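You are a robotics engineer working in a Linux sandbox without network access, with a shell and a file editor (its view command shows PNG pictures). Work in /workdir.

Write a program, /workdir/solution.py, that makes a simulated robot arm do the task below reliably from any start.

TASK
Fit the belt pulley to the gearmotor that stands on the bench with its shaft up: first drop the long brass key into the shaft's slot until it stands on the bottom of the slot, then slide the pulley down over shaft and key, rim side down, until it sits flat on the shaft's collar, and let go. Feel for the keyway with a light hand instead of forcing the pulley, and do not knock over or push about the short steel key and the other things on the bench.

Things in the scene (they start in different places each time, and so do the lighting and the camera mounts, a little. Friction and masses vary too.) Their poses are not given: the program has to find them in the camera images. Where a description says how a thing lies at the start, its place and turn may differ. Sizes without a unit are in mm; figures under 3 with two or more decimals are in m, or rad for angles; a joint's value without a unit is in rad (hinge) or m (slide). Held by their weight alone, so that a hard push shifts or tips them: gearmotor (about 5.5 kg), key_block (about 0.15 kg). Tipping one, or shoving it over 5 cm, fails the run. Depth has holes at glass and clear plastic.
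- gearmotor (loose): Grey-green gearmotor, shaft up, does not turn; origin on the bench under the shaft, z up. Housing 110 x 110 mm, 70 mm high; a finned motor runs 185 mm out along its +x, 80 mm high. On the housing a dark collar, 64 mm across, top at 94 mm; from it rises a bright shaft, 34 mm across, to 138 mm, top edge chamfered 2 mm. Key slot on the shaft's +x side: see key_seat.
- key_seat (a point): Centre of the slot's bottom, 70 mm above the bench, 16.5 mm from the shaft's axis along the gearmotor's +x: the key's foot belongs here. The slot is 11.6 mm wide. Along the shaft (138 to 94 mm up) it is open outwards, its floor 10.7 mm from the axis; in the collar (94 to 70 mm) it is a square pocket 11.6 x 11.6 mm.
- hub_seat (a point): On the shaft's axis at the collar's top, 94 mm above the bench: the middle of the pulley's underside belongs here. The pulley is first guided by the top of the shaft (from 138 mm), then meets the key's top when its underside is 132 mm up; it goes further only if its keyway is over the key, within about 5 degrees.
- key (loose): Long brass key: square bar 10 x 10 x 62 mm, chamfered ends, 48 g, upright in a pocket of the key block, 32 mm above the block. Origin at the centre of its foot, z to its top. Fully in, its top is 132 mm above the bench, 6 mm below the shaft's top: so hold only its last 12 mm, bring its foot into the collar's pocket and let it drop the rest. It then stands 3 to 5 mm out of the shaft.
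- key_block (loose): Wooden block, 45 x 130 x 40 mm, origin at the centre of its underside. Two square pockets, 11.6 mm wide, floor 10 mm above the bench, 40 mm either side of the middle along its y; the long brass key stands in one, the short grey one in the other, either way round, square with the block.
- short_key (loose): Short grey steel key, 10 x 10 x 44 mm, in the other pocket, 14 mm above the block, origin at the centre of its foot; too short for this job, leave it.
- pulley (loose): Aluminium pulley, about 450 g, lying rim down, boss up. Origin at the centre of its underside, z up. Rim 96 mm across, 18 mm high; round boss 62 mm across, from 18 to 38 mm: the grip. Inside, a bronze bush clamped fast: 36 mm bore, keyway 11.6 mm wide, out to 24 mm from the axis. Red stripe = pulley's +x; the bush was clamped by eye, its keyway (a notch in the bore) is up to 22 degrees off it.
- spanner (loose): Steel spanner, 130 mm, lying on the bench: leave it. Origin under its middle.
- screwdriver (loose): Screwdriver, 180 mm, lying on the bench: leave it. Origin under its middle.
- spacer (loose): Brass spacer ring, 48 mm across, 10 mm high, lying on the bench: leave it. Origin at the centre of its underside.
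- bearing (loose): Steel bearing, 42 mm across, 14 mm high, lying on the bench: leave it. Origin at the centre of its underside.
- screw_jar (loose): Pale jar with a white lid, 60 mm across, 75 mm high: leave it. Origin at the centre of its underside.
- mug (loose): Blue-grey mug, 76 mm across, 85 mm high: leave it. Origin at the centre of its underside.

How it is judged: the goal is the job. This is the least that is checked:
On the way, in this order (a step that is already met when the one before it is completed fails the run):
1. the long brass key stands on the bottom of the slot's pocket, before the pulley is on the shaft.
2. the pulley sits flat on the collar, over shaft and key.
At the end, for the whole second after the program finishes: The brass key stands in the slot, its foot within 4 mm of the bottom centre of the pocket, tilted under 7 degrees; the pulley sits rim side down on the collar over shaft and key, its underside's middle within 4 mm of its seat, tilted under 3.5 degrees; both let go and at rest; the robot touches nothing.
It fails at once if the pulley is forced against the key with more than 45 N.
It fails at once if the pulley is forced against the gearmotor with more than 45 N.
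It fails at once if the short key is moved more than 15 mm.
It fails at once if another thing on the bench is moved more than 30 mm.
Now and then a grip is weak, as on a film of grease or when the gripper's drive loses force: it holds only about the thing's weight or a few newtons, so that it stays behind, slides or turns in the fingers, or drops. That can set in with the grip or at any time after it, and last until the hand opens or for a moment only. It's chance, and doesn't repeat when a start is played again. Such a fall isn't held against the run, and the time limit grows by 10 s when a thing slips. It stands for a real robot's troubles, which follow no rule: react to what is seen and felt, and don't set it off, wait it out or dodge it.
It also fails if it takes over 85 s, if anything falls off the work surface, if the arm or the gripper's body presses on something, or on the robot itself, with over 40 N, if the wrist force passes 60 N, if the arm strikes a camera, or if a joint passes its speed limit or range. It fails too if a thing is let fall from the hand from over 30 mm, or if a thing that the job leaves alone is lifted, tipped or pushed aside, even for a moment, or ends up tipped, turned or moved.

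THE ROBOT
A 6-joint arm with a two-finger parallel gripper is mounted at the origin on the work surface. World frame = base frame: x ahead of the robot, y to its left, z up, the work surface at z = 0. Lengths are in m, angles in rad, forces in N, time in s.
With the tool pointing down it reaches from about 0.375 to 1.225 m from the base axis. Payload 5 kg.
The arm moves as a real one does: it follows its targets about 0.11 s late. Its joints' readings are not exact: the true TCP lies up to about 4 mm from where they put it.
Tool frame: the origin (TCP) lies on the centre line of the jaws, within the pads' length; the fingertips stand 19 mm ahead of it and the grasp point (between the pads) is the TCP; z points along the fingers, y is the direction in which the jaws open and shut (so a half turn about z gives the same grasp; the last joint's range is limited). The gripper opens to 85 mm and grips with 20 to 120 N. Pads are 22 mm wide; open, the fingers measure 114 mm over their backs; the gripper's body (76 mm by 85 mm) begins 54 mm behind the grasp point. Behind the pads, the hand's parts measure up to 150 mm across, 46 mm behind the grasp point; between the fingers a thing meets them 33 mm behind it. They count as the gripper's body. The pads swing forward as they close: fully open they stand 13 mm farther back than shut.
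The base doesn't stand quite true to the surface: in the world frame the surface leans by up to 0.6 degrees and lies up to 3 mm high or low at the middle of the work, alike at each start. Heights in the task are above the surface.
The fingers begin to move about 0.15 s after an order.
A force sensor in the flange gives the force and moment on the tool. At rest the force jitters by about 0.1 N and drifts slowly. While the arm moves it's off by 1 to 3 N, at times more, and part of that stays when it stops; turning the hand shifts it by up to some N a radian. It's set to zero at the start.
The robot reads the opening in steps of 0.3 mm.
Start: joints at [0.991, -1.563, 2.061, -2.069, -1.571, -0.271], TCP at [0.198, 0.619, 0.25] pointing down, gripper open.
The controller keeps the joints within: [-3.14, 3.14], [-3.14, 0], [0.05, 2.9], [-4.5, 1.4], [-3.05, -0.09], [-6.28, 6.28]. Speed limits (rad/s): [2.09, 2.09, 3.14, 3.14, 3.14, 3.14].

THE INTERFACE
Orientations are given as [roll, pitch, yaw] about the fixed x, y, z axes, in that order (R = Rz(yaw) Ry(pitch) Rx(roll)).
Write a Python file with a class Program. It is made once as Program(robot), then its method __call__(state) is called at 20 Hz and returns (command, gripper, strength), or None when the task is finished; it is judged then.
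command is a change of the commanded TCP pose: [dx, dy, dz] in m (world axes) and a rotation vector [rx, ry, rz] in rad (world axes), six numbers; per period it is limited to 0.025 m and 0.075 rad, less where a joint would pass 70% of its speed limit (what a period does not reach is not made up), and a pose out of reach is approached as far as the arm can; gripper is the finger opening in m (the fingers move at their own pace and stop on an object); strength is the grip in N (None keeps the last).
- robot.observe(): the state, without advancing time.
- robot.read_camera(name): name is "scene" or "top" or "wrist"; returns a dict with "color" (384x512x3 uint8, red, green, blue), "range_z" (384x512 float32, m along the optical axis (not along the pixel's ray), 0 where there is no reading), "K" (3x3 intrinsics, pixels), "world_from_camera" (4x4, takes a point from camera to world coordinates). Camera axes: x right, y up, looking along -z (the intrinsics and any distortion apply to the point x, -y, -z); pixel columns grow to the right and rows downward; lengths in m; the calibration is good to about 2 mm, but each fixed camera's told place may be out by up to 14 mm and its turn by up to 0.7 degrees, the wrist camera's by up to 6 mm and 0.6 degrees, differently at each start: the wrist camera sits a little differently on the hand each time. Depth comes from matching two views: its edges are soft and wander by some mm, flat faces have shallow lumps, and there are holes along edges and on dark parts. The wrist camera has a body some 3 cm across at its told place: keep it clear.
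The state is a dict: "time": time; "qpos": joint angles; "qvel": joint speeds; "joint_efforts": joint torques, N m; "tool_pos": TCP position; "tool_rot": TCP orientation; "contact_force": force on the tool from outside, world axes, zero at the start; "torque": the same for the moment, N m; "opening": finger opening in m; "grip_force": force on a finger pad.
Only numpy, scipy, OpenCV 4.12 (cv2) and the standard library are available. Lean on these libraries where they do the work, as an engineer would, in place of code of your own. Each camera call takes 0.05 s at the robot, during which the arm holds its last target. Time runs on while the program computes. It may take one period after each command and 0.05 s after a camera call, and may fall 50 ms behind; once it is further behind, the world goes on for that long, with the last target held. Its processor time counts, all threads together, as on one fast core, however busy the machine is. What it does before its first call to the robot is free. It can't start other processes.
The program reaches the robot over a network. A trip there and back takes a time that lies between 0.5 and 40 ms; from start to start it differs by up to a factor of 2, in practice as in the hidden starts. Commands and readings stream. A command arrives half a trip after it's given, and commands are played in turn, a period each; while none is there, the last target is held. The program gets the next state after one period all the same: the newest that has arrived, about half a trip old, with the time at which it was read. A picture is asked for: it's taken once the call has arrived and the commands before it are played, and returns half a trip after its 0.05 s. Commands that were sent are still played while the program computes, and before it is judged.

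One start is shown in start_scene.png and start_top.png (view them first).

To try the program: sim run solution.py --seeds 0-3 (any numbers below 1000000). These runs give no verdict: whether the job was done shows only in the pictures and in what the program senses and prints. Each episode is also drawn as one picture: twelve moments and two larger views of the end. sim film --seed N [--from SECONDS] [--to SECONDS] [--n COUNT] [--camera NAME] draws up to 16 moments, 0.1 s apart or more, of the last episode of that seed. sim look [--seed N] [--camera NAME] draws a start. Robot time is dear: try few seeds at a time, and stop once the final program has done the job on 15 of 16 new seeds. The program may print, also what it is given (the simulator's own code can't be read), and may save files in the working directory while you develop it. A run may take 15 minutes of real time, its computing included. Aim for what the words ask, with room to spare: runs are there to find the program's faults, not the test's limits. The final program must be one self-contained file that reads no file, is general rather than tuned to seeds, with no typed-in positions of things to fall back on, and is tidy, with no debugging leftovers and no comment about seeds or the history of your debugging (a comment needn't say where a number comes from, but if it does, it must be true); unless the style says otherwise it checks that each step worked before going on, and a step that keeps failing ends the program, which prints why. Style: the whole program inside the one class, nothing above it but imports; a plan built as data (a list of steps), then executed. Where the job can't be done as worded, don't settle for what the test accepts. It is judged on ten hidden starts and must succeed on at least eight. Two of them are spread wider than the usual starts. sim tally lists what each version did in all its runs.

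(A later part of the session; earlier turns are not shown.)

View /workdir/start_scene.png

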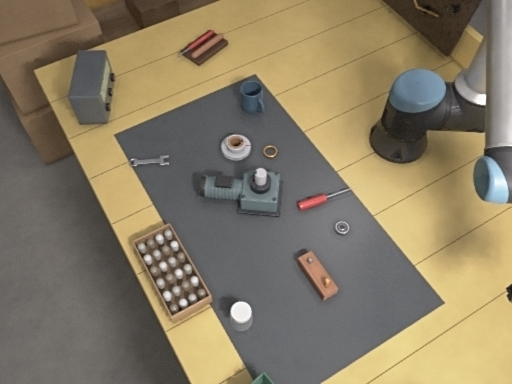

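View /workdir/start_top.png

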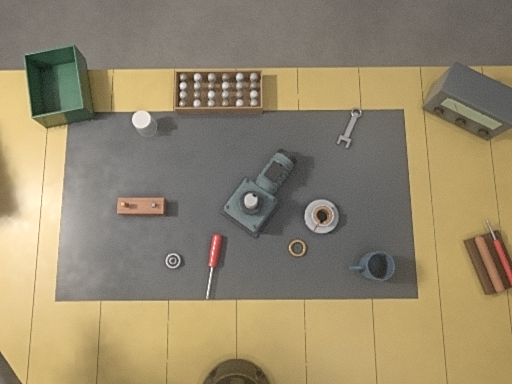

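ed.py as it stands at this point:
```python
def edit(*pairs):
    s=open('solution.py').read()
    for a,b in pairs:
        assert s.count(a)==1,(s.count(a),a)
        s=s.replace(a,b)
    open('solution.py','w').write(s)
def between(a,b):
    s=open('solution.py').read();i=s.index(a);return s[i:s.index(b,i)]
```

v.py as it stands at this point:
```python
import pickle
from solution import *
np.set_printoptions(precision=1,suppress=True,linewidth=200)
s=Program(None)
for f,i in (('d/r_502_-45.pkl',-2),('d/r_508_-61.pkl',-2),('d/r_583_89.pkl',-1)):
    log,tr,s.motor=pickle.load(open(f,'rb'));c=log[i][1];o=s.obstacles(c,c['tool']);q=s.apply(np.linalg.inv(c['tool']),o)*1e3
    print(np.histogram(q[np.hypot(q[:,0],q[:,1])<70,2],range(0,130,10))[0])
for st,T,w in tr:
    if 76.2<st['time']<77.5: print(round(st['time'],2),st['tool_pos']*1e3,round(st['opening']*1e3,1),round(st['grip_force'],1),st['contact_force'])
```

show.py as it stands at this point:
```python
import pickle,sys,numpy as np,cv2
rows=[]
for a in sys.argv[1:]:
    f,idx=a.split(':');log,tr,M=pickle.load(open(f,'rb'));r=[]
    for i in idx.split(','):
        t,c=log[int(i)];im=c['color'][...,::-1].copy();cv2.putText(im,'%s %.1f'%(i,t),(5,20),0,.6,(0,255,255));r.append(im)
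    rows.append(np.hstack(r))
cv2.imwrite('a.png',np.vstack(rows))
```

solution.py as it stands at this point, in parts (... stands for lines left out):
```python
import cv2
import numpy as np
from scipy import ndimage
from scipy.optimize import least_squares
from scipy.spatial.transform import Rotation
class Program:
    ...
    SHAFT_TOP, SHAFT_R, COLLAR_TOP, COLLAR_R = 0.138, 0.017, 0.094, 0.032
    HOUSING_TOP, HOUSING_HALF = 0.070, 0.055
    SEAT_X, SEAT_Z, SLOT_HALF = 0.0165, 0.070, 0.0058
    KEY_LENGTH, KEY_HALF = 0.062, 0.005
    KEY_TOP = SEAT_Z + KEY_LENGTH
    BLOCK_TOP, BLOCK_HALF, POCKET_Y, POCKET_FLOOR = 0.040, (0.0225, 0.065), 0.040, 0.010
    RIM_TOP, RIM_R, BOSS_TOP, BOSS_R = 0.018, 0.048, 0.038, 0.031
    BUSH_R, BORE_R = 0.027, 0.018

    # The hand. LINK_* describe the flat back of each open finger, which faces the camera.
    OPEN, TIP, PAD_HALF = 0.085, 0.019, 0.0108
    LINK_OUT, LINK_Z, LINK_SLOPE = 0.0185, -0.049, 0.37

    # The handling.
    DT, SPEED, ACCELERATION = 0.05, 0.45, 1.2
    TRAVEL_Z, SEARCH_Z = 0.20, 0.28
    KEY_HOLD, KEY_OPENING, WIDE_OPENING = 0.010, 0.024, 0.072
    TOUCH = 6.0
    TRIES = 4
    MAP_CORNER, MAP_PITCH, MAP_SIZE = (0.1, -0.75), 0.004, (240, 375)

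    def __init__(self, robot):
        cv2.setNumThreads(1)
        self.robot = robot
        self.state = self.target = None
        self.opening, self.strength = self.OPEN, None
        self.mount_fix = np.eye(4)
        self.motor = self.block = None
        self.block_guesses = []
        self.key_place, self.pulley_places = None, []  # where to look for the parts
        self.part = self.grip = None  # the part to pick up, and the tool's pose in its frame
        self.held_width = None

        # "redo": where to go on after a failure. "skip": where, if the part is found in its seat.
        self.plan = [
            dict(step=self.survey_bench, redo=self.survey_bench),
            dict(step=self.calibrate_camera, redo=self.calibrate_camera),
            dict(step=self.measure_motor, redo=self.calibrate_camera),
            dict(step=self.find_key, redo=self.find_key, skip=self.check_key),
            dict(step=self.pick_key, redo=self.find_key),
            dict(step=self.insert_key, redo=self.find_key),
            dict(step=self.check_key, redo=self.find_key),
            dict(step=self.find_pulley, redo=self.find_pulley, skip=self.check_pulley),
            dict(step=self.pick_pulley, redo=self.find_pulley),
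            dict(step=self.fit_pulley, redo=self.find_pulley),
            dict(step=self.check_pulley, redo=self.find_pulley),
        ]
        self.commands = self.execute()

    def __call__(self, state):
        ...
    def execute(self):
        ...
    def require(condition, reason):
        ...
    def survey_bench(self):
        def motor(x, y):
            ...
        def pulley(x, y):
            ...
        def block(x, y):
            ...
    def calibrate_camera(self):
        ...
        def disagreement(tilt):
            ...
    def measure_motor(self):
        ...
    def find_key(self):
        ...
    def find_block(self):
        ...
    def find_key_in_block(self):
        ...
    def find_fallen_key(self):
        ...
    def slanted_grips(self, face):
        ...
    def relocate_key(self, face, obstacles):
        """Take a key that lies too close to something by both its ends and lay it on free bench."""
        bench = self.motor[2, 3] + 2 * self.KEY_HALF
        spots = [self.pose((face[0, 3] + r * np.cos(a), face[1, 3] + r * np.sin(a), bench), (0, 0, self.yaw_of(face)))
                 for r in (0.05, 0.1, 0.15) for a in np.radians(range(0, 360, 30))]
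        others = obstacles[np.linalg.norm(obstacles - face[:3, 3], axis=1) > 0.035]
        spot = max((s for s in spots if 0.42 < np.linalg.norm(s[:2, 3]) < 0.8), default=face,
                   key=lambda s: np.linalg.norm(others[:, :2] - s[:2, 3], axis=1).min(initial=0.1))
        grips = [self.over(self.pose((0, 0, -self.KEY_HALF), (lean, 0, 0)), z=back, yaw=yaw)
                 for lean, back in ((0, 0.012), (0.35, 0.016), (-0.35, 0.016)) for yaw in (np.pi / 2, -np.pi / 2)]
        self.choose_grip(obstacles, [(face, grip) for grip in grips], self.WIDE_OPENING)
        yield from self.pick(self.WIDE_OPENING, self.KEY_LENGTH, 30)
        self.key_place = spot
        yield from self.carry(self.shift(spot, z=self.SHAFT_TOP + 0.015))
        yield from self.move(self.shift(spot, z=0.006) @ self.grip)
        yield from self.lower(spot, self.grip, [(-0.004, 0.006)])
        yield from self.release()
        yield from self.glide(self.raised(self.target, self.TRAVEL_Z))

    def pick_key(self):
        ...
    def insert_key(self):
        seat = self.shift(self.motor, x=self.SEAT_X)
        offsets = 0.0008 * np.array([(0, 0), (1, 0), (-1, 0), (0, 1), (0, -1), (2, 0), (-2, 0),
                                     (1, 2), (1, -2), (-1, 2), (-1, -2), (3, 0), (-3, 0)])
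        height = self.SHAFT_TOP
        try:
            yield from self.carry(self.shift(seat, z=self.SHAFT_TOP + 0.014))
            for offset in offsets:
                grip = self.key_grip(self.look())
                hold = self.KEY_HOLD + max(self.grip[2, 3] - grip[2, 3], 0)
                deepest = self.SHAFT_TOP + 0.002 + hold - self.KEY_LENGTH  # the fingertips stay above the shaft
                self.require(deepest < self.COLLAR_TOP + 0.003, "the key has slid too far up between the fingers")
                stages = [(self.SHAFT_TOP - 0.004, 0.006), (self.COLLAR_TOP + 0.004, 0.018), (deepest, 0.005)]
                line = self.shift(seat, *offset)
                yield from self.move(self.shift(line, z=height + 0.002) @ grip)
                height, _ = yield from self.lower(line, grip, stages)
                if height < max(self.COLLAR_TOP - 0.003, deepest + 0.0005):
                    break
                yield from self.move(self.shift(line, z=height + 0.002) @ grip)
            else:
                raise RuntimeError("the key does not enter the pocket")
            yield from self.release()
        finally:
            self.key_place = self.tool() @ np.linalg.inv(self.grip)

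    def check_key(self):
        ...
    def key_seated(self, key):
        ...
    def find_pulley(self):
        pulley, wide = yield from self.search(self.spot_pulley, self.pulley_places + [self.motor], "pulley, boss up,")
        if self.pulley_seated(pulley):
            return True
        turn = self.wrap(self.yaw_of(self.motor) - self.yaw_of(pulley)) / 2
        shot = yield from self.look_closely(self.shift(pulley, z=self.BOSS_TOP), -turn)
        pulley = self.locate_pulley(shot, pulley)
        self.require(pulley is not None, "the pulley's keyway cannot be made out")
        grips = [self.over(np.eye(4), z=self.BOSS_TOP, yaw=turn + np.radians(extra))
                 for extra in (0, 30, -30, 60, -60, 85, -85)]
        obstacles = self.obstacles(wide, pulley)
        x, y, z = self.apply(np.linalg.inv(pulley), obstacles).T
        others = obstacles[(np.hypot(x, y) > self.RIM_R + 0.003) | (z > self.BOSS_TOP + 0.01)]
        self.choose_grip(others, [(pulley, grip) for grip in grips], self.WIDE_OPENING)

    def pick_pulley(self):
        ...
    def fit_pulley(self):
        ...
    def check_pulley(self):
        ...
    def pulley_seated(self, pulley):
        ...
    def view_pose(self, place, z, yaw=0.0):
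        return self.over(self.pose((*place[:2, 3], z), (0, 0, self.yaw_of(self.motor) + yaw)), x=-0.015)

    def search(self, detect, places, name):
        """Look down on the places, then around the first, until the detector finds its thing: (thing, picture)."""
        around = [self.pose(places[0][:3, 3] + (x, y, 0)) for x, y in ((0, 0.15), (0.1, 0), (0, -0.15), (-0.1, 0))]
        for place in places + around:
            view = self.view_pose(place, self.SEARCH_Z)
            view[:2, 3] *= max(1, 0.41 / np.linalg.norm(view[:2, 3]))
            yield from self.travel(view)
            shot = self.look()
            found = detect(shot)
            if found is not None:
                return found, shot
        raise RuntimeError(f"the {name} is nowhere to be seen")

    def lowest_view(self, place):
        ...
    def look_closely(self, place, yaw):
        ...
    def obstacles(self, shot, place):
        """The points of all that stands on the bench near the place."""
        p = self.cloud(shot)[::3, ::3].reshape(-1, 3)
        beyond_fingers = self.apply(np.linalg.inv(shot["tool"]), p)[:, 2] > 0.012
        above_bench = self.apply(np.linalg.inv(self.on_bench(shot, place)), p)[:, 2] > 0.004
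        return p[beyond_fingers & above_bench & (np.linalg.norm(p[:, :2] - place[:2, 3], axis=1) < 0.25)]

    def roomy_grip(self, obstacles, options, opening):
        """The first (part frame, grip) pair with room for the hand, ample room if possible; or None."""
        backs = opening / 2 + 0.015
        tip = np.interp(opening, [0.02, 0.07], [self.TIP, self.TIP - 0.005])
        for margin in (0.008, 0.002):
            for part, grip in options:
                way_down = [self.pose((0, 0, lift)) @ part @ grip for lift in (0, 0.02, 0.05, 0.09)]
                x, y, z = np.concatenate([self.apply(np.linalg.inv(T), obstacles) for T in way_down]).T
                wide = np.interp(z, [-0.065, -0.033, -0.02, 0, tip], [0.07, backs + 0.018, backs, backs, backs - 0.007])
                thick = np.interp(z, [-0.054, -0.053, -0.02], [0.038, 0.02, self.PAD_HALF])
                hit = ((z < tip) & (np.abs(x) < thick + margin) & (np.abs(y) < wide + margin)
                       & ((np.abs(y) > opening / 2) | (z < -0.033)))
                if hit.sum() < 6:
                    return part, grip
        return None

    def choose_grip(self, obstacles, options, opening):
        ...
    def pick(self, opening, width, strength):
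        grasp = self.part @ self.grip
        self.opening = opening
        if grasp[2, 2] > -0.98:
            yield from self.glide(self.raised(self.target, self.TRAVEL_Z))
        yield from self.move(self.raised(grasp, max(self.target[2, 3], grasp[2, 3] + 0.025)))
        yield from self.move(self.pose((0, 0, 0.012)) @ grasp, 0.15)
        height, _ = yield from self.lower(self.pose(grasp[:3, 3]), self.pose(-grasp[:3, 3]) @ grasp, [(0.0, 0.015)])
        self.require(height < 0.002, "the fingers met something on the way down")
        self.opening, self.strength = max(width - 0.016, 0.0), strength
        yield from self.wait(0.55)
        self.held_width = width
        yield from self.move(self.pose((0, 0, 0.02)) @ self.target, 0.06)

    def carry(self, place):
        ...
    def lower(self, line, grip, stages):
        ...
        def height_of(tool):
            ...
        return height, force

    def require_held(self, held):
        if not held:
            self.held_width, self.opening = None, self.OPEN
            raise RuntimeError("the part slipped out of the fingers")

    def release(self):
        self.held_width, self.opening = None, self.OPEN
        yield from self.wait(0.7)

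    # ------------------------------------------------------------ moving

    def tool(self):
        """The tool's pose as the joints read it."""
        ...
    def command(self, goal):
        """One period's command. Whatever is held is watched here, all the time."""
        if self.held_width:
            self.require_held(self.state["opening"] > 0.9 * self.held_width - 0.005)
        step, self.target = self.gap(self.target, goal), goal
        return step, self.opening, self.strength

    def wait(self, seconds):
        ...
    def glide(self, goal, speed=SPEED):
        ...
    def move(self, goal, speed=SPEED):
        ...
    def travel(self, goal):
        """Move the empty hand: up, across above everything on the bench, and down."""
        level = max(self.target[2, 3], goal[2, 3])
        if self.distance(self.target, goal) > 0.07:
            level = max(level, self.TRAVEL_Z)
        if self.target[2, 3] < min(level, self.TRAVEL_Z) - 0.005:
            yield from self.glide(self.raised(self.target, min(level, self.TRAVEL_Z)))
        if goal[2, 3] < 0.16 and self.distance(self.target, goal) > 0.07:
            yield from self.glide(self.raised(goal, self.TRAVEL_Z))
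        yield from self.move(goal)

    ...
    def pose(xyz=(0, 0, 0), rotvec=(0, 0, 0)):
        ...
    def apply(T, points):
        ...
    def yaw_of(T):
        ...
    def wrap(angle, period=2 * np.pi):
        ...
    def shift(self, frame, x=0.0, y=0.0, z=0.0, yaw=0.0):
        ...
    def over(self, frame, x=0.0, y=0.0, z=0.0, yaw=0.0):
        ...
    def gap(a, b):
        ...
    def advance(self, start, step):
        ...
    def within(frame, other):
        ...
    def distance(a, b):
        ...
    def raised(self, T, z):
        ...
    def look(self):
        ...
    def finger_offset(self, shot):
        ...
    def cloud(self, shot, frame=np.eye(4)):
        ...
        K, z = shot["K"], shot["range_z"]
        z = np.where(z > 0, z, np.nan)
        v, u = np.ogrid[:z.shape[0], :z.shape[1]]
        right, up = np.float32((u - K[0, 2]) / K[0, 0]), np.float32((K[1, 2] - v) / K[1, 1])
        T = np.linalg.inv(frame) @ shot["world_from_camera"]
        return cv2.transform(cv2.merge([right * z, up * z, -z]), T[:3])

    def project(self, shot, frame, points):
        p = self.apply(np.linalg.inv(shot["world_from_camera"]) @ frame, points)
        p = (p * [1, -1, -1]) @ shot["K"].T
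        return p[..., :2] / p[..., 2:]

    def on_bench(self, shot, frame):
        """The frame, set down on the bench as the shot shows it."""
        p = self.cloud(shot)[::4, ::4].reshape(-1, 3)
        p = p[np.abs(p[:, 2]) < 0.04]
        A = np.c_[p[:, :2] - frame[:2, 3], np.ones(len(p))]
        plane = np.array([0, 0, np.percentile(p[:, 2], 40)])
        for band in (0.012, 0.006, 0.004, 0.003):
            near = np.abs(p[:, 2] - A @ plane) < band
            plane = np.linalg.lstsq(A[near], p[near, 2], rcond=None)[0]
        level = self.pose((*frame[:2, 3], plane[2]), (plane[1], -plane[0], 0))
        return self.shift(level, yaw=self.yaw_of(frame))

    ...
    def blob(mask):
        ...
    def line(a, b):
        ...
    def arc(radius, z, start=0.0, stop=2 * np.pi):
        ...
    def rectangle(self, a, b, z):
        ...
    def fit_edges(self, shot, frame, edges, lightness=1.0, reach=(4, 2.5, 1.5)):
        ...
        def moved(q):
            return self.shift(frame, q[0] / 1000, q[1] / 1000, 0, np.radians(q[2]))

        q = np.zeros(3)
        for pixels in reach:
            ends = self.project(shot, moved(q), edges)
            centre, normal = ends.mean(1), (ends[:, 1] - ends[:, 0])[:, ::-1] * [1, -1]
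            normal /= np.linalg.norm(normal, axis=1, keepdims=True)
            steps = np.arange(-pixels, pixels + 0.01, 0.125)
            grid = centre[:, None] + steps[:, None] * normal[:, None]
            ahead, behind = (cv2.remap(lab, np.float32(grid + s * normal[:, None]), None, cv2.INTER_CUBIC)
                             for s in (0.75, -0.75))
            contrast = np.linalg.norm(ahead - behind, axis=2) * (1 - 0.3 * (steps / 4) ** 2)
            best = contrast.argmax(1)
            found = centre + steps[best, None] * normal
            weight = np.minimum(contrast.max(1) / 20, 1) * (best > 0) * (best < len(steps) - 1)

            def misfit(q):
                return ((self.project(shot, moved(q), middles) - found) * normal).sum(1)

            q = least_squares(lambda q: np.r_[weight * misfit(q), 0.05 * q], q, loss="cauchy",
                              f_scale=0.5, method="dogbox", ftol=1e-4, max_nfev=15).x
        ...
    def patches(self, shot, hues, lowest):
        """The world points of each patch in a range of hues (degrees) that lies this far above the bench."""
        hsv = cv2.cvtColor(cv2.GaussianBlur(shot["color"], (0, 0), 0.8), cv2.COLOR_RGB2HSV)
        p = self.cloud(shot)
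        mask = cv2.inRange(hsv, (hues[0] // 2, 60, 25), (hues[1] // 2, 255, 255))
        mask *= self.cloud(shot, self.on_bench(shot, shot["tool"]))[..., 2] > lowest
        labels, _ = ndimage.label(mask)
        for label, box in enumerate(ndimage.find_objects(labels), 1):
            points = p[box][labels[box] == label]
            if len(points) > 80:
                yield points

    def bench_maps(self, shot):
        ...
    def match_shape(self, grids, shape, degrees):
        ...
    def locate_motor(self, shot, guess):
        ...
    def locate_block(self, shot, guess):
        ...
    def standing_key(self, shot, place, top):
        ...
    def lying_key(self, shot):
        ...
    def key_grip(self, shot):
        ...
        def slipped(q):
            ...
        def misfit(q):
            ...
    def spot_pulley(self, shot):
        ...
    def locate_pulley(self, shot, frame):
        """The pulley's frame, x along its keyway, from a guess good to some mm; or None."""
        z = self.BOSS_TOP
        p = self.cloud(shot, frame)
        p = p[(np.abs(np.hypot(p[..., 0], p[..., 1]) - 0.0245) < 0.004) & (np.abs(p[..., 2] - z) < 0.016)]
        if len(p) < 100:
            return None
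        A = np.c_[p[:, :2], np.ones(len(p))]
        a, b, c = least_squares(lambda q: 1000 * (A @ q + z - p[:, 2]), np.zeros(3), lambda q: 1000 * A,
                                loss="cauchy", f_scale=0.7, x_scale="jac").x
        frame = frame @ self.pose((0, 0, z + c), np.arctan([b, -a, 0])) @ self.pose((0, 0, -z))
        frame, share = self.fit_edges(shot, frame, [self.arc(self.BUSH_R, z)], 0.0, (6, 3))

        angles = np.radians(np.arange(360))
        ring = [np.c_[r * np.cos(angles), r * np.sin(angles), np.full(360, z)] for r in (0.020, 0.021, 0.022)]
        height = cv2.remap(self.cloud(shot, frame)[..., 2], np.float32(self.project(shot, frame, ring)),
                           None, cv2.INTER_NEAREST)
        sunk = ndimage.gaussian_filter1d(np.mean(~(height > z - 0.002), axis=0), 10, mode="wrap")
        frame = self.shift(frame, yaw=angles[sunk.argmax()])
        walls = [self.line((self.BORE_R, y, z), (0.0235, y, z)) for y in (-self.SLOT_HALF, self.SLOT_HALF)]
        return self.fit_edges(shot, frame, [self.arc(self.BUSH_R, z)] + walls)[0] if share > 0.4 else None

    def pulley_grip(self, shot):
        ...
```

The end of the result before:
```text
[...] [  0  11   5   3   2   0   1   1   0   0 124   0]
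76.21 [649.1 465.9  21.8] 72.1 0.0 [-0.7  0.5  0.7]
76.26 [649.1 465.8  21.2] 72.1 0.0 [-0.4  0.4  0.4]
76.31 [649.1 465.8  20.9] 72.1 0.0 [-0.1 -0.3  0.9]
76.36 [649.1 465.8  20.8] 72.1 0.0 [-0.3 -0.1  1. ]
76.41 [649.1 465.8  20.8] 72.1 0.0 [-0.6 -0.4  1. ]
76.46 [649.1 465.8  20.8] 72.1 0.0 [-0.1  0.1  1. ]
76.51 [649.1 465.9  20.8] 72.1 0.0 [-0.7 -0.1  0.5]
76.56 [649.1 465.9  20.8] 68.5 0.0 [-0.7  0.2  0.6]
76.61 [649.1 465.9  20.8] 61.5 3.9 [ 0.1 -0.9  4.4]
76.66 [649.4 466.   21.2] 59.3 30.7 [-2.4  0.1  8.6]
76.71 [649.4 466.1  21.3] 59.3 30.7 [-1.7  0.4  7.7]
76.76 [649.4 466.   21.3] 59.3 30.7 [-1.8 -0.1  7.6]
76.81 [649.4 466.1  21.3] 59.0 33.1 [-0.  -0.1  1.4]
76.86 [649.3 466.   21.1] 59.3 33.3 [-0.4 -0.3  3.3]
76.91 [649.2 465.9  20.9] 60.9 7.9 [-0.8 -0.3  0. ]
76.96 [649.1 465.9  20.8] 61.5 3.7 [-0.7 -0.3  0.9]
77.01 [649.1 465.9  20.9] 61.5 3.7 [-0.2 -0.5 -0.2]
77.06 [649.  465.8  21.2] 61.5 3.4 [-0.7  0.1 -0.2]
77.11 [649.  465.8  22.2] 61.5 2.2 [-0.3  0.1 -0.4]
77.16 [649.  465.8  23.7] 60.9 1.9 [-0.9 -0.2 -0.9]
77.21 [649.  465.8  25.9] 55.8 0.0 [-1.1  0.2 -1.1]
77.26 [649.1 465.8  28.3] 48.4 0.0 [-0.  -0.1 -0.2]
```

```bash
cd /workdir; python3 - <<'E'
from ed import *
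edit((between("        p = self.cloud(shot)[::3, ::3]","\n    def roomy_grip"),'''        p = self.scene_cloud(shot, 0.004)[::3, ::3].reshape(-1, 3)
        return p[np.linalg.norm(p[:, :2] - place[:2, 3], axis=1) < 0.25]
'''),
("    def project(self",'''    def scene_cloud(self, shot, lowest):
        """A wrist picture's world points that are this far above the bench, less the hand and its blurred edges."""
        x, y, z = cv2.split(self.cloud(shot, shot["tool"]))
        hand = cv2.dilate(np.uint8((np.abs(x) < 0.04) & (np.abs(y) < 0.08) & (z < 0.012)), np.ones((17, 17)))
        height = self.cloud(shot, self.on_bench(shot, shot["tool"]))[..., 2]
        p = self.cloud(shot)
        p[(hand > 0) | (height < lowest)] = np.nan
        return p

    def project(self'''),
("""        p = self.cloud(shot)
        mask =""","""        p = self.scene_cloud(shot, lowest)
        mask ="""),
("""        mask *= self.cloud(shot, self.on_bench(shot, shot["tool"]))[..., 2] > lowest
        labels, _ = ndimage.label(mask)
""","""        labels, _ = ndimage.label(mask * (p[..., 2] < self.TRAVEL_Z))
"""),
("""        return self.over(self.pose((*place[:2, 3], z), (0, 0, self.yaw_of(self.motor) + yaw)), x=-0.015)
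""","""        view = self.over(self.pose((*place[:2, 3], z), (0, 0, self.yaw_of(self.motor) + yaw)), x=-0.015)
        view[:2, 3] *= max(1, self.NEAREST / np.linalg.norm(view[:2, 3]))
        return view
"""),
("""            view = self.view_pose(place, self.SEARCH_Z)
            view[:2, 3] *= max(1, 0.41 / np.linalg.norm(view[:2, 3]))
            yield from self.travel(view)
""","""            yield from self.travel(self.view_pose(place, self.SEARCH_Z))
"""),
("TRAVEL_Z, SEARCH_Z = 0.20, 0.28","TRAVEL_Z, SEARCH_Z, NEAREST = 0.20, 0.28, 0.40"),
(between("        height, _ = yield from self.lower(self.pose(grasp","\n    def carry"),'''        line = self.pose(grasp[:3, 3])
        height, _ = yield from self.lower(line, self.within(line, grasp), [(0.004, 0.015), (0.0, 0.008)])
        self.require(height < 0.002, "the fingers met something on the way down")
        self.opening, self.strength = max(width - 0.016, 0.0), strength
        yield from self.wait(0.55)
        self.held_width = width
        if self.state["grip_force"] > strength / 2:
            yield from self.move(self.pose((0, 0, 0.02)) @ self.target, 0.06)
        if self.state["grip_force"] <= strength / 2:
            yield from self.lower(line, self.within(line, grasp), [(0.0, 0.012)])
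            yield from self.release(opening)
            raise RuntimeError("the grip was weak, so the part was put back")
'''),
("""    def release(self):
        self.held_width, self.opening = None, self.OPEN
""","""    def release(self, opening=OPEN):
        self.held_width, self.opening = None, opening
"""),
("""            self.held_width, self.opening = None, self.OPEN
            raise""","""            self.held_width, self.opening = None, self.held_width + 0.014
            raise"""),
("""        if goal[2, 3] < 0.16 and""","""        self.opening = self.OPEN
        if goal[2, 3] < 0.16 and"""),
("""        if self.distance(self.target, goal) > 0.07:
            level""","""        if self.distance(self.target, goal) > 0.07 or self.target[2, 2] > -0.98:
            level"""),
("""        if self.target[2, 3] < min(level, self.TRAVEL_Z) - 0.005:
            yield from self.glide(self.raised(self.target, min(level, self.TRAVEL_Z)))
""","""        if self.target[2, 3] < level - 0.005:
            yield from self.glide(self.raised(self.target, level))
"""),
("level = max(self.target[2, 3], goal[2, 3])","level = min(goal[2, 3], self.TRAVEL_Z)"),
("level = max(level, self.TRAVEL_Z)","level = self.TRAVEL_Z"),
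('f_scale=0.5, method="dogbox", ftol','f_scale=0.5, bounds=(-15, 15), method="dogbox", ftol'),
("""        yield from self.release()
        yield from self.glide(self.raised(self.target, self.TRAVEL_Z))
""","""        yield from self.release()
"""))
E
cat > v.py <<'E'
import pickle,glob
from solution import *
s=Program(None)
for f in sorted(glob.glob('d/r_*')):
    log,tr,s.motor=pickle.load(open(f,'rb'));out=[]
    for t,c in log:
        if c['tool'][2,3]>.27:
            o=s.obstacles(c,c['tool']);k=s.lying_key(c);out.append((int((o[:,2]>.155).sum()),'K' if k is not None else '-','P' if s.spot_pulley(c) is not None else '-'))
    print(f,*['%d%s%s'%o for o in out])
E
python3 v.py
K="s.held_width<.02 and st['tool_pos'][2]>.2 and s.distance(s.tool(),s.motor)<.16"; ./go 13-14 "$K" | grep -v drawn;  ./go 16-19 "s.held_width>.02 and s.distance(s.tool(),s.motor)<(.03 if s.motor[1,3]<-.05 else .002)"
```

```text
d/r_441_-94.pkl 0-P
d/r_495_31.pkl 0-P 0-P
d/r_502_-45.pkl 0-P 0-P 0KP 0KP
d/r_508_-36.pkl 0-P
d/r_508_-61.pkl 0-P 0-P 0-P 0-P 0-P
d/r_524_-27.pkl 0-P
d/r_533_-41.pkl 0-P
d/r_534_-109.pkl 0-P
d/r_545_-23.pkl 0-P
d/r_563_70.pkl 0-P
d/r_576_73.pkl 0-P 0-P
d/r_577_55.pkl 0K- 0K- 0K- 0K-
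d/r_583_89.pkl 0KP 0K- 0K- 0K- 0K- 0K- 0K-
d/r_590_26.pkl 0K- 0-P
d/r_599_-45.pkl 0K- 0-P
d/r_652_-132.pkl 0-P
seed 13: ran (77.76 s, 0.46 s of it while the program computed)
  peaks : {'wrist_N': 24.1, 'joint_speed': 0.46}
      grip 12.90 19 9.0 [493.6 388.7  97. ]
      grip 13.00 22 8.7 [493.7 388.7 100.4]
      grip 13.05 59 6.3 [493.7 388.7 101.2]
      grip 15.35 0 9.8 [561.1 151.7 225. ]
    15.8 s: insert_key failed: the part slipped out of the fingers
      grip 25.70 30 59.0 [612.9 130.5  22.6]
      low 30.8 h=0.8 [-1.7 -1.   9.5]
      key [-2.7  0.  -1.1  0.   2.8  0. ]
      low 52.6 h=88.2 [4.4 0.3 1.9]
      pul [ 0.1  0.5 -1.  -0.2 -0.2 -0. ]
      low 74.9 h=94.0 [-1.7 -0.6  6.5]
      seat [-0.8 -0.  94.1 -0.1  0.   0.1]
    Done: key and pulley are seated.
    d/r_577_55.pkl
seed 14: ran (29.08 s, 0.46 s of it while the program computed)
  peaks : {'wrist_N': 2.99, 'joint_speed': 0.52}
      grip 14.97 0 10.9 [519.4 173.3 224.7]
    15.4 s: insert_key failed: the part slipped out of the fingers
    19.0 s: find_key failed: there is no room for the hand around the part
    21.9 s: find_key failed: there is no room for the hand around the part
    24.8 s: find_key failed: there is no room for the hand around the part
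    27.7 s: find_key failed: there is no room for the hand around the part
    Giving up: there is no room for the hand around the part
    d/r_583_89.pkl
2 run
seed 16: ran (47.08 s, 0.44 s of it while the program computed)
  peaks : {'wrist_N': 21.75, 'joint_speed': 0.51}
      grip 32.18 1 54.9 [ 405.4 -380.9   56.1]
    32.2 s: pick_pulley failed: the part slipped out of the fingers
      pul [ 0.1 -0.1 -1.  -0.   0.1  0.6]
      grip 43.26 0 68.0 [503.1 -45.9 203.1]
    43.8 s: fit_pulley failed: the part slipped out of the fingers
      seat [-1.1 -0.6 94.2  0.3  0.5 -1.1]
      seat [-1.  -0.8 94.2 -0.1  0.4 -1.1]
    Done: key and pulley are seated.
    d/r_502_-45.pkl
seed 17: ran (61.33 s, 0.45 s of it while the program computed)
  peaks : {'wrist_N': 38.22, 'joint_speed': 0.53}
      grip 34.91 46 59.8 [ 479.3 -224.6  202.9]
      grip 35.01 76 57.9 [ 482.5 -206.9  203. ]
      grip 36.01 0 60.7 [506.2 -74.9 202.9]
    36.5 s: fit_pulley failed: the part slipped out of the fingers
      low 43.0 h=10.5 [-5.5  5.1 29. ]
    43.0 s: pick_pulley failed: the fingers met something on the way down
      low 48.7 h=10.5 [-5.1  5.1 30.1]
    48.7 s: pick_pulley failed: the fingers met something on the way down
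      low 54.4 h=10.5 [-5.7  4.7 30.1]
    54.4 s: pick_pulley failed: the fingers met something on the way down
      low 60.0 h=10.5 [-5.   3.9 29.5]
    60.0 s: pick_pulley failed: the fingers met something on the way down
    Giving up: the fingers met something on the way down
    d/r_508_-61.pkl
seed 18: ran (37.51 s, 0.44 s of it while the program computed)
  peaks : {'wrist_N': 20.73, 'joint_speed': 0.43}
      pul [ 0.3  0.2 -2.7  0.2 -0.2 -0.3]
      grip 33.62 5 61.2 [577.5  73.2 202.7]
    34.2 s: fit_pulley failed: the part slipped out of the fingers
      seat [ -1.7   0.4  94.1  -0.2   0.4 -13.6]
      seat [-1.4  0.5 94.1 -0.   0.1 -4.9]
    Done: key and pulley are seated.
    d/r_576_73.pkl
seed 19: ran (49.41 s, 0.44 s of it while the program computed)
  peaks : {'wrist_N': 18.48, 'joint_speed': 0.47}
      grip 32.83 45 60.1 [ 556.2 -373.7  100.1]
      grip 32.88 26 60.1 [ 556.3 -373.8  112.8]
      grip 32.92 0 54.1 [ 556.5 -374.   126.3]
    33.0 s: fit_pulley failed: the part slipped out of the fingers
      grip 45.50 0 62.6 [530.6 -43.7 202.7]
    45.6 s: fit_pulley failed: the part slipped out of the fingers
      seat [ 0.2 -0.3 93.8 -0.2  0.2  0.9]
      seat [ 0.2 -0.2 93.8 -0.1  0.2  0.8]
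    Done: key and pulley are seated.
    d/r_530_-43.pkl
seed 16 drawn, picture: /workdir/pics/film_55_16.png
seed 17 drawn, picture: /workdir/pics/film_55_17.png
seed 18 drawn, picture: /workdir/pics/film_55_18.png
seed 19 drawn, picture: /workdir/pics/film_55_19.png
4 run
```

```bash
cd /workdir; python3 show.py d/r_508_-61.pkl:-4,-2,-1 d/r_583_89.pkl:-3,-2,-1; cat > v.py <<'E'
import pickle,glob
from solution import *
np.set_printoptions(precision=1,suppress=True,linewidth=200)
def sh(T): return None if T is None else np.r_[T[:3,3]*1e3,Rotation.from_matrix(T[:3,:3]).as_euler('xyz',degrees=True)]
s=Program(None)
log,tr,s.motor=pickle.load(open('d/r_508_-61.pkl','rb'))
for t,c in log[-4:]: print(sh(s.within(s.motor,s.spot_pulley(c))))
for f in sorted(glob.glob('d/r_*')):
    log,tr,s.motor=pickle.load(open(f,'rb'))
    for t,c in log:
        k=s.lying_key(c) if c['tool'][2,3]>.27 else None
        if k is not None: print(f,round(t,1),sh(k))
for f,a,b in (('d/r_530_-43.pkl',32.6,33.1),('d/r_502_-45.pkl',31.3,32.3),('d/r_508_-61.pkl',34.6,35.3),('d/r_577_55.pkl',12.6,13.2)):
    for st,T,w in pickle.load(open(f,'rb'))[1]:
        if a<st['time']<b: print(round(st['time'],2),st['tool_pos']*1e3,round(st['opening']*1e3,1),round(st['grip_force'],1),st['contact_force'])
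E
python3 v.py
```

View /workdir/a.png

```text
[ -68.6 -125.7    0.2    0.     0.1  -30.8]
[ -67.8 -127.5    0.3    0.1    0.1  -30.9]
[ -67.4 -126.2    0.2    0.3    0.   -30.4]
[ -66.8 -128.2    0.2    0.     0.   -28.5]
d/r_530_-43.pkl 47.8 [  79.4  -48.9   14.7   -0.2    3.7 -125.8]
d/r_530_-43.pkl 48.0 [  83.4  -43.9   14.8   -0.     3.1 -122.7]
d/r_577_55.pkl 18.3 [608.1 127.5  12.1  -0.    0.2 -50.7]
d/r_577_55.pkl 34.2 [693.6 177.9  11.9   0.    0.2 -50.8]
d/r_583_89.pkl 17.8 [506.9 173.6  12.1  -0.    0.4 -36.7]
d/r_583_89.pkl 20.8 [506.2 172.6  11.1   0.    0.2 -36.6]
d/r_583_89.pkl 23.7 [506.1 172.6  11.1  -0.    0.6 -36.7]
d/r_583_89.pkl 26.6 [506.2 172.5  11.1   0.    0.5 -36.6]
d/r_590_26.pkl 17.2 [657.3 139.7  12.4  -0.    0.7  20.9]
d/r_599_-45.pkl 19.5 [677.6  46.4  11.3   0.    0.4  11.7]
32.62 [ 556.1 -373.5   65.7] 59.0 86.6 [-2.2 -2.4 -6.4]
32.67 [ 556.  -373.5   71.2] 59.0 86.6 [-1.9 -3.  -7. ]
32.73 [ 556.1 -373.5   78.9] 59.0 86.4 [-2.2 -3.4 -6.9]
32.77 [ 556.1 -373.6   88.7] 59.0 86.3 [-1.6 -2.1 -6.3]
32.83 [ 556.2 -373.7  100.1] 60.1 45.1 [-3.5 -2.2 -4.5]
32.88 [ 556.3 -373.8  112.8] 60.1 26.0 [-2.  -2.1 -3.2]
32.92 [ 556.5 -374.   126.3] 54.1 0.0 [-1.7 -0.8 -1.7]
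32.98 [ 556.7 -374.2  140. ] 47.1 0.0 [-0.5  1.1 -2. ]
33.02 [ 556.8 -374.2  153.2] 46.0 0.0 [-2.3 -1.3 -1.2]
33.08 [ 557.1 -374.5  163.6] 46.0 0.0 [-0.7 -1.3  3. ]
31.33 [ 405.4 -380.9   41.2] 69.6 0.0 [-5.4  6.3  0.7]
31.38 [ 405.4 -380.9   41.2] 62.6 0.0 [-5.5  6.3  0.6]
31.43 [ 405.8 -381.6   41.9] 59.0 81.3 [-7.5 10.2 18.2]
31.48 [ 405.8 -381.6   42. ] 59.0 82.1 [-6.8  8.5 16. ]
31.53 [ 405.8 -381.6   42. ] 59.0 82.1 [-6.9  8.7 16.6]
31.58 [ 405.8 -381.6   42. ] 58.8 86.2 [-3.7  4.1  2.1]
31.63 [ 405.8 -381.6   41.8] 58.8 86.8 [-5.   5.5  9.3]
31.68 [ 405.7 -381.4   41.6] 59.8 47.4 [-5.7  4.7  4.3]
31.73 [ 405.6 -381.3   41.5] 60.1 38.3 [-4.6  5.1  3.6]
31.78 [ 405.6 -381.2   41.6] 60.1 37.4 [-4.8  5.4  1. ]
31.83 [ 405.4 -380.9   41.7] 60.1 37.0 [-5.2  6.8 -3.2]
31.88 [ 405.3 -380.7   42.4] 60.1 35.9 [-4.8  6.3 -3. ]
31.93 [ 405.3 -380.6   43.8] 60.1 33.6 [-5.6  6.2 -2.6]
31.98 [ 405.3 -380.6   45.8] 60.1 30.2 [-5.1  5.8 -2.5]
32.03 [ 405.3 -380.7   48.2] 60.1 25.6 [-4.5  6.2 -2.1]
32.08 [ 405.3 -380.7   50.9] 60.1 19.8 [-5.6  7.2 -1.4]
32.13 [ 405.3 -380.7   53.6] 59.0 32.4 [-5.1  6.9 -2.7]
32.18 [ 405.4 -380.9   56.1] 54.9 0.6 [-3.4  5.2  3.1]
32.23 [ 405.5 -381.    58.3] 47.6 0.0 [-5.2  5.2  0.4]
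32.28 [ 405.5 -381.    59.7] 46.0 0.0 [-5.3  6.1  0.4]
34.61 [ 469.6 -277.8  202.9] 58.8 86.4 [ 4.  -2.9 -5.1]
34.66 [ 471.2 -269.   202.9] 58.8 86.4 [ 4.4 -0.7 -3.3]
34.71 [ 472.8 -260.2  202.9] 58.8 86.4 [ 3.1 -1.1 -3.7]
34.76 [ 474.4 -251.3  202.9] 58.8 86.4 [ 2.8  0.1 -3.3]
34.81 [ 476.  -242.4  202.9] 58.8 86.4 [ 3.8 -1.8 -3.5]
34.86 [ 477.7 -233.5  202.9] 58.8 86.4 [ 3.8 -0.7 -2.8]
34.91 [ 479.3 -224.6  202.9] 59.8 46.4 [ 1.8 -4.3 -2.6]
34.96 [ 480.9 -215.7  202.9] 60.4 32.4 [ 3.4 -2.  -3.2]
35.01 [ 482.5 -206.9  203. ] 57.9 76.5 [ 3.1 -3.8 -5.1]
35.06 [ 484.  -198.1  202.9] 57.1 85.7 [ 2.  -3.6 -3. ]
35.11 [ 485.6 -189.5  202.9] 57.1 85.6 [ 4.6 -2.9 -1.9]
35.16 [ 487.1 -181.   202.9] 57.1 85.6 [ 4.8 -2.1 -1. ]
35.21 [ 488.7 -172.7  202.9] 57.1 85.6 [ 4.4 -4.2 -3.3]
35.26 [ 490.1 -164.5  202.9] 57.1 85.6 [ 2.3 -4.7 -3.7]
12.65 [493.5 388.6  84.7] 7.3 58.6 [ 6.8  3.  -0.6]
12.7 [493.5 388.6  86.7] 7.3 58.6 [ 6.5  3.2 -1. ]
12.75 [493.5 388.6  89.2] 7.3 58.6 [ 5.7  4.2 -1.6]
12.8 [493.5 388.7  91.9] 7.3 58.6 [ 6.5  4.  -0.6]
12.85 [493.6 388.7  94.6] 7.3 58.6 [ 6.4  3.7 -0.6]
12.9 [493.6 388.7  97. ] 9.0 18.7 [ 6.5  3.4 -0.6]
12.95 [493.6 388.7  99. ] 9.8 4.3 [6.1 3.8 0.2]
13.0 [493.7 388.7 100.4] 8.7 22.1 [ 6.7  3.5 -0.4]
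13.05 [493.7 388.7 101.2] 6.3 58.7 [ 6.2  3.  -0.2]
13.1 [493.6 388.7 101.5] 6.3 58.7 [ 6.4  3.1 -0.6]
13.15 [493.6 388.7 101.6] 6.3 58.7 [ 6.2  3.1 -0.7]
```

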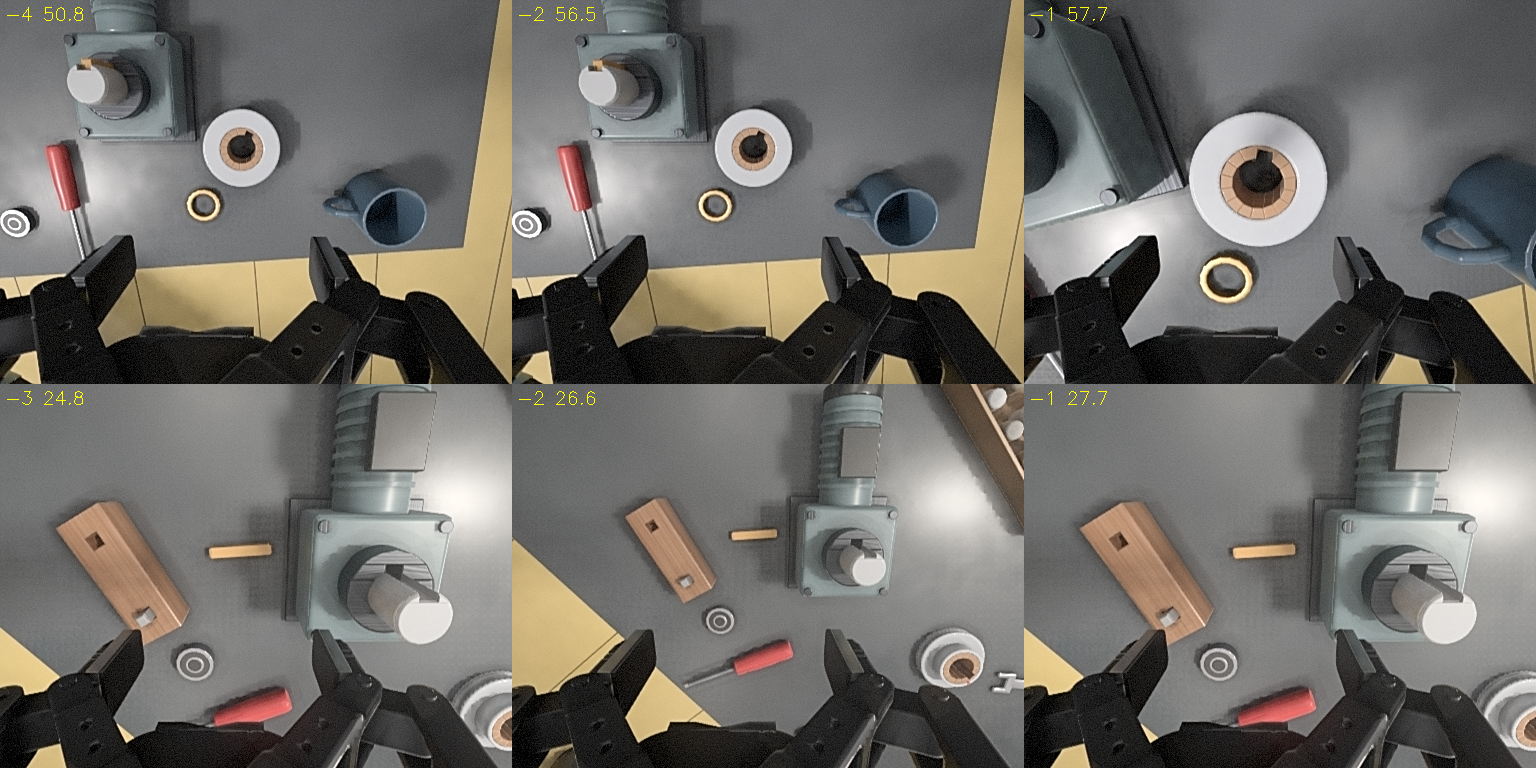

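```bash
cd /workdir; python3 - <<'E'
from ed import *
edit((between("        grips = [self.over(self.pose((0, 0, -self.KEY_HALF)","        self.key_place = spot"),'''        across = [(face, self.over(np.eye(4), x=x, z=self.TIP - 0.008)) for x in (0, 0.02, -0.02)]
        endwise = [(face, self.over(self.pose((0, 0, -self.KEY_HALF), (lean, 0, 0)), z=back, yaw=np.pi / 2))
                   for lean, back in ((0, 0.013), (0.35, 0.016), (-0.35, 0.016))]
        if self.roomy_grip(obstacles, across, self.KEY_OPENING):
            options, opening, width = across, self.KEY_OPENING, 2 * self.KEY_HALF
        else:
            options, opening, width = endwise, self.WIDE_OPENING, self.KEY_LENGTH
        self.choose_grip(obstacles, options, opening)
        yield from self.pick(opening, width, 40)
'''),
("to something by both its ends and lay it","to something from above and lay it"),
("""        yield from self.lower(spot, self.grip, [(-0.004, 0.006)])
        yield from self.release()""","""        yield from self.lower(spot, self.grip, [(-0.004, 0.005)])
        yield from self.release(opening)"""),
("self.shift(spot, z=0.006)","self.shift(spot, z=0.005)"),
("        labels, _ = ndimage.label(mask * (p[..., 2] < self.TRAVEL_Z))\n","""        in_reach = (p[..., 2] < self.TRAVEL_Z) & (np.hypot(p[..., 0], p[..., 1]) > 0.3)
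        labels, _ = ndimage.label(mask * in_reach)
"""),
("""        if self.pulley_seated(pulley):
            return True
""","""        x, y, z = cv2.split(self.cloud(wide, pulley))
        rim = z[(np.abs(np.hypot(x, y) - 0.04) < 0.005) & (z > self.RIM_TOP - 0.005)]
        self.require(np.median(rim) < self.BOSS_TOP - 0.005, "the pulley lies upside down, too wide for the hand")
        if self.pulley_seated(pulley):
            return True
"""),
('"pulley, boss up,"','"pulley"'),
("(np.abs(p[..., 2] - z) < 0.016)]","(np.abs(p[..., 2] - z) < 0.022)]"),
("""np.zeros(3), lambda q: 1000 * A,
                                loss""","""[0, 0, np.median(p[:, 2]) - z],
                                lambda q: 1000 * A, loss"""),
("""        self.held_width = width
        if self.state["grip_force"] > strength / 2:
""","""        self.held_width, self.weakest_grip = width, self.state["grip_force"]
        if self.weakest_grip > strength / 2:
"""),
("""        if self.state["grip_force"] <= strength / 2:
            yield from self.lower(line, self.within(line, grasp), [(0.0, 0.012)])""","""        if self.weakest_grip <= strength / 2:
            yield from self.lower(line, self.within(line, grasp), [(0.0, 0.008)])"""),
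("""        if self.held_width:
            self.require_held""","""        if self.held_width:
            self.weakest_grip = min(self.weakest_grip, self.state["grip_force"])
            self.require_held"""),
("        self.held_width = None\n\n","        self.held_width = self.weakest_grip = None\n\n"))
E
cat > inj.py <<'E'
_Q=Program
class Program(_Q):
    def case(s): return int(s.motor[0,3]*100)%4
    def key_grip(s,c):
        e=[(.002,0),(0,.0018),(-.002,0),(.0013,-.0013)][s.case()];print('  inj',s.case());return s.pose((*e,0))@super().key_grip(c)
    def pulley_grip(s,c):
        e=[(0,0,.17),(.0025,0,0),(0,.002,-.15),(-.003,.002,0)][s.case()];return s.pose((*e[:2],0),(0,0,e[2]))@_P.pulley_grip(s,c)
E
./go 13,17 | grep -v drawn; ./go 14 "s.held_width<.02 and st['tool_pos'][2]>.2 and s.distance(s.tool(),s.motor)<.16"| grep -v drawn; cat solution.py hook.py inj.py > dev2.py; sim run dev2.py --seeds 3-6,11 | grep -v -e drawn -e printed
```

```text
seed 13: ran (29.25 s, 0.44 s of it while the program computed)
  peaks : {'wrist_N': 2.63, 'joint_speed': 0.43}
    25.9 s: find_pulley failed: the pulley lies upside down, too wide for the hand
    26.5 s: find_pulley failed: the pulley lies upside down, too wide for the hand
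    27.2 s: find_pulley failed: the pulley lies upside down, too wide for the hand
    27.9 s: find_pulley failed: the pulley lies upside down, too wide for the hand
    Giving up: the pulley lies upside down, too wide for the hand
    d/r_577_55.pkl
seed 17: ran (29.64 s, 0.43 s of it while the program computed)
  peaks : {'wrist_N': 2.6, 'joint_speed': 0.51}
    26.3 s: find_pulley failed: the pulley lies upside down, too wide for the hand
    26.9 s: find_pulley failed: the pulley lies upside down, too wide for the hand
    27.6 s: find_pulley failed: the pulley lies upside down, too wide for the hand
    28.3 s: find_pulley failed: the pulley lies upside down, too wide for the hand
    Giving up: the pulley lies upside down, too wide for the hand
    d/r_508_-61.pkl
2 run
seed 14: ran (59.9 s, 0.44 s of it while the program computed)
  peaks : {'wrist_N': 9.34, 'joint_speed': 0.52}
      grip 14.91 0 10.9 [519.5 173.3 224.7]
    15.4 s: insert_key failed: the part slipped out of the fingers
      grip 24.41 40 8.4 [488.6 165.7  22.3]
      low 29.9 h=-0.6 [-1.8 -0.7  8.2]
      key [-1.7  0.  -1.9  0.   0.8  0. ]
    56.5 s: find_pulley failed: the pulley lies upside down, too wide for the hand
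    57.2 s: find_pulley failed: the pulley lies upside down, too wide for the hand
    57.9 s: find_pulley failed: the pulley lies upside down, too wide for the hand
    58.5 s: find_pulley failed: the pulley lies upside down, too wide for the hand
    Giving up: the pulley lies upside down, too wide for the hand
    d/r_583_89.pkl
1 run
seed 3: ran (31.63 s, 0.44 s of it while the program computed)
  peaks (forces smoothed over 0.04 s; joint_speed as a share of its limit): {'wrist_N': 7.18, 'joint_speed': 0.51}
      inj 1
      low 22.8 h=92.4 [-0.4 -5.8  1.6]
      inj 1
    28.2 s: find_pulley failed: the pulley lies upside down, too wide for the hand
    28.9 s: find_pulley failed: the pulley lies upside down, too wide for the hand
    29.6 s: find_pulley failed: the pulley lies upside down, too wide for the hand
    30.3 s: find_pulley failed: the pulley lies upside down, too wide for the hand
    Giving up: the pulley lies upside down, too wide for the hand
    d/r_534_-109.pkl
seed 4: ran (31.44 s, 0.45 s of it while the program computed)
  peaks (forces smoothed over 0.04 s; joint_speed as a share of its limit): {'wrist_N': 8.42, 'joint_speed': 0.48}
      inj 1
      low 21.6 h=97.9 [-0.7 -5.9  1.3]
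      inj 1
      low 24.8 h=88.3 [ 0.5 -3.4  2.5]
    28.1 s: find_pulley failed: the pulley lies upside down, too wide for the hand
    28.7 s: find_pulley failed: the pulley lies upside down, too wide for the hand
    29.4 s: find_pulley failed: the pulley lies upside down, too wide for the hand
    30.1 s: find_pulley failed: the pulley lies upside down, too wide for the hand
    Giving up: the pulley lies upside down, too wide for the hand
    d/r_533_-41.pkl
seed 5: ran (30.52 s, 0.47 s of it while the program computed)
  peaks (forces smoothed over 0.04 s; joint_speed as a share of its limit): {'wrist_N': 6.99, 'joint_speed': 0.47}
      inj 2
      low 23.8 h=88.5 [ 5.9 -0.1  1.6]
    27.1 s: find_pulley failed: the pulley lies upside down, too wide for the hand
    27.8 s: find_pulley failed: the pulley lies upside down, too wide for the hand
    28.4 s: find_pulley failed: the pulley lies upside down, too wide for the hand
    29.1 s: find_pulley failed: the pulley lies upside down, too wide for the hand
    Giving up: the pulley lies upside down, too wide for the hand
    d/r_545_-23.pkl
seed 6: ran (28.82 s, 0.46 s of it while the program computed)
  peaks (forces smoothed over 0.04 s; joint_speed as a share of its limit): {'wrist_N': 2.42, 'joint_speed': 0.48}
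      inj 0
    25.4 s: find_pulley failed: the pulley lies upside down, too wide for the hand
    26.1 s: find_pulley failed: the pulley lies upside down, too wide for the hand
    26.8 s: find_pulley failed: the pulley lies upside down, too wide for the hand
    27.4 s: find_pulley failed: the pulley lies upside down, too wide for the hand
    Giving up: the pulley lies upside down, too wide for the hand
    d/r_524_-27.pkl
seed 11: ran (28.79 s, 0.42 s of it while the program computed)
  peaks (forces smoothed over 0.04 s; joint_speed as a share of its limit): {'wrist_N': 4.28, 'joint_speed': 0.44}
      inj 3
      low 21.6 h=88.1 [-0.6  4.2  1.1]
    25.4 s: find_pulley failed: the pulley lies upside down, too wide for the hand
    26.1 s: find_pulley failed: the pulley lies upside down, too wide for the hand
    26.8 s: find_pulley failed: the pulley lies upside down, too wide for the hand
    27.4 s: find_pulley failed: the pulley lies upside down, too wide for the hand
    Giving up: the pulley lies upside down, too wide for the hand
    d/r_590_26.pkl
5 run
```

```bash
cd /workdir; cat > v.py <<'E'
import pickle,glob
from solution import *
np.set_printoptions(precision=1,suppress=True,linewidth=200)
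s=Program(None)
log,tr,s.motor=pickle.load(open('d/r_508_-61.pkl','rb'))
c=log[-1][1];P=s.spot_pulley(c);print(P[:3,3]*1e3)
x,y,z=cv2.split(s.cloud(c,P))
for r in range(20,56,3): print(r,np.percentile(z[abs(np.hypot(x,y)*1e3-r)<1.5],[10,50,90])*1e3)
E
python3 v.py; grep -n -B6 -A3 "upside" solution.py
```

```text
[ 444.5 -414.1    2.8]
20 [ 32.1 351.1 355.4]
23 [ 39.  344.8 353.8]
26 [332.7 342.1 351.5]
29 [ 38.3 343.6 351.5]
32 [ 33.  341.6 349.7]
35 [ 19.2 340.8 350.5]
38 [ 18.1 337.5 348.4]
41 [ 17.9 332.4 344. ]
44 [ 18.  322.8 339.2]
47 [ 16.6 309.1 337.7]
50 [  5.6 307.  330.2]
53 [  1.2 293.9 324. ]
264-    # ------------------------------------------------------------ steps: the pulley
265-
266-    def find_pulley(self):
267-        pulley, wide = yield from self.search(self.spot_pulley, self.pulley_places + [self.motor], "pulley")
268-        x, y, z = cv2.split(self.cloud(wide, pulley))
269-        rim = z[(np.abs(np.hypot(x, y) - 0.04) < 0.005) & (z > self.RIM_TOP - 0.005)]
270:        self.require(np.median(rim) < self.BOSS_TOP - 0.005, "the pulley lies upside down, too wide for the hand")
271-        if self.pulley_seated(pulley):
272-            return True
273-        turn = self.wrap(self.yaw_of(self.motor) - self.yaw_of(pulley)) / 2
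```

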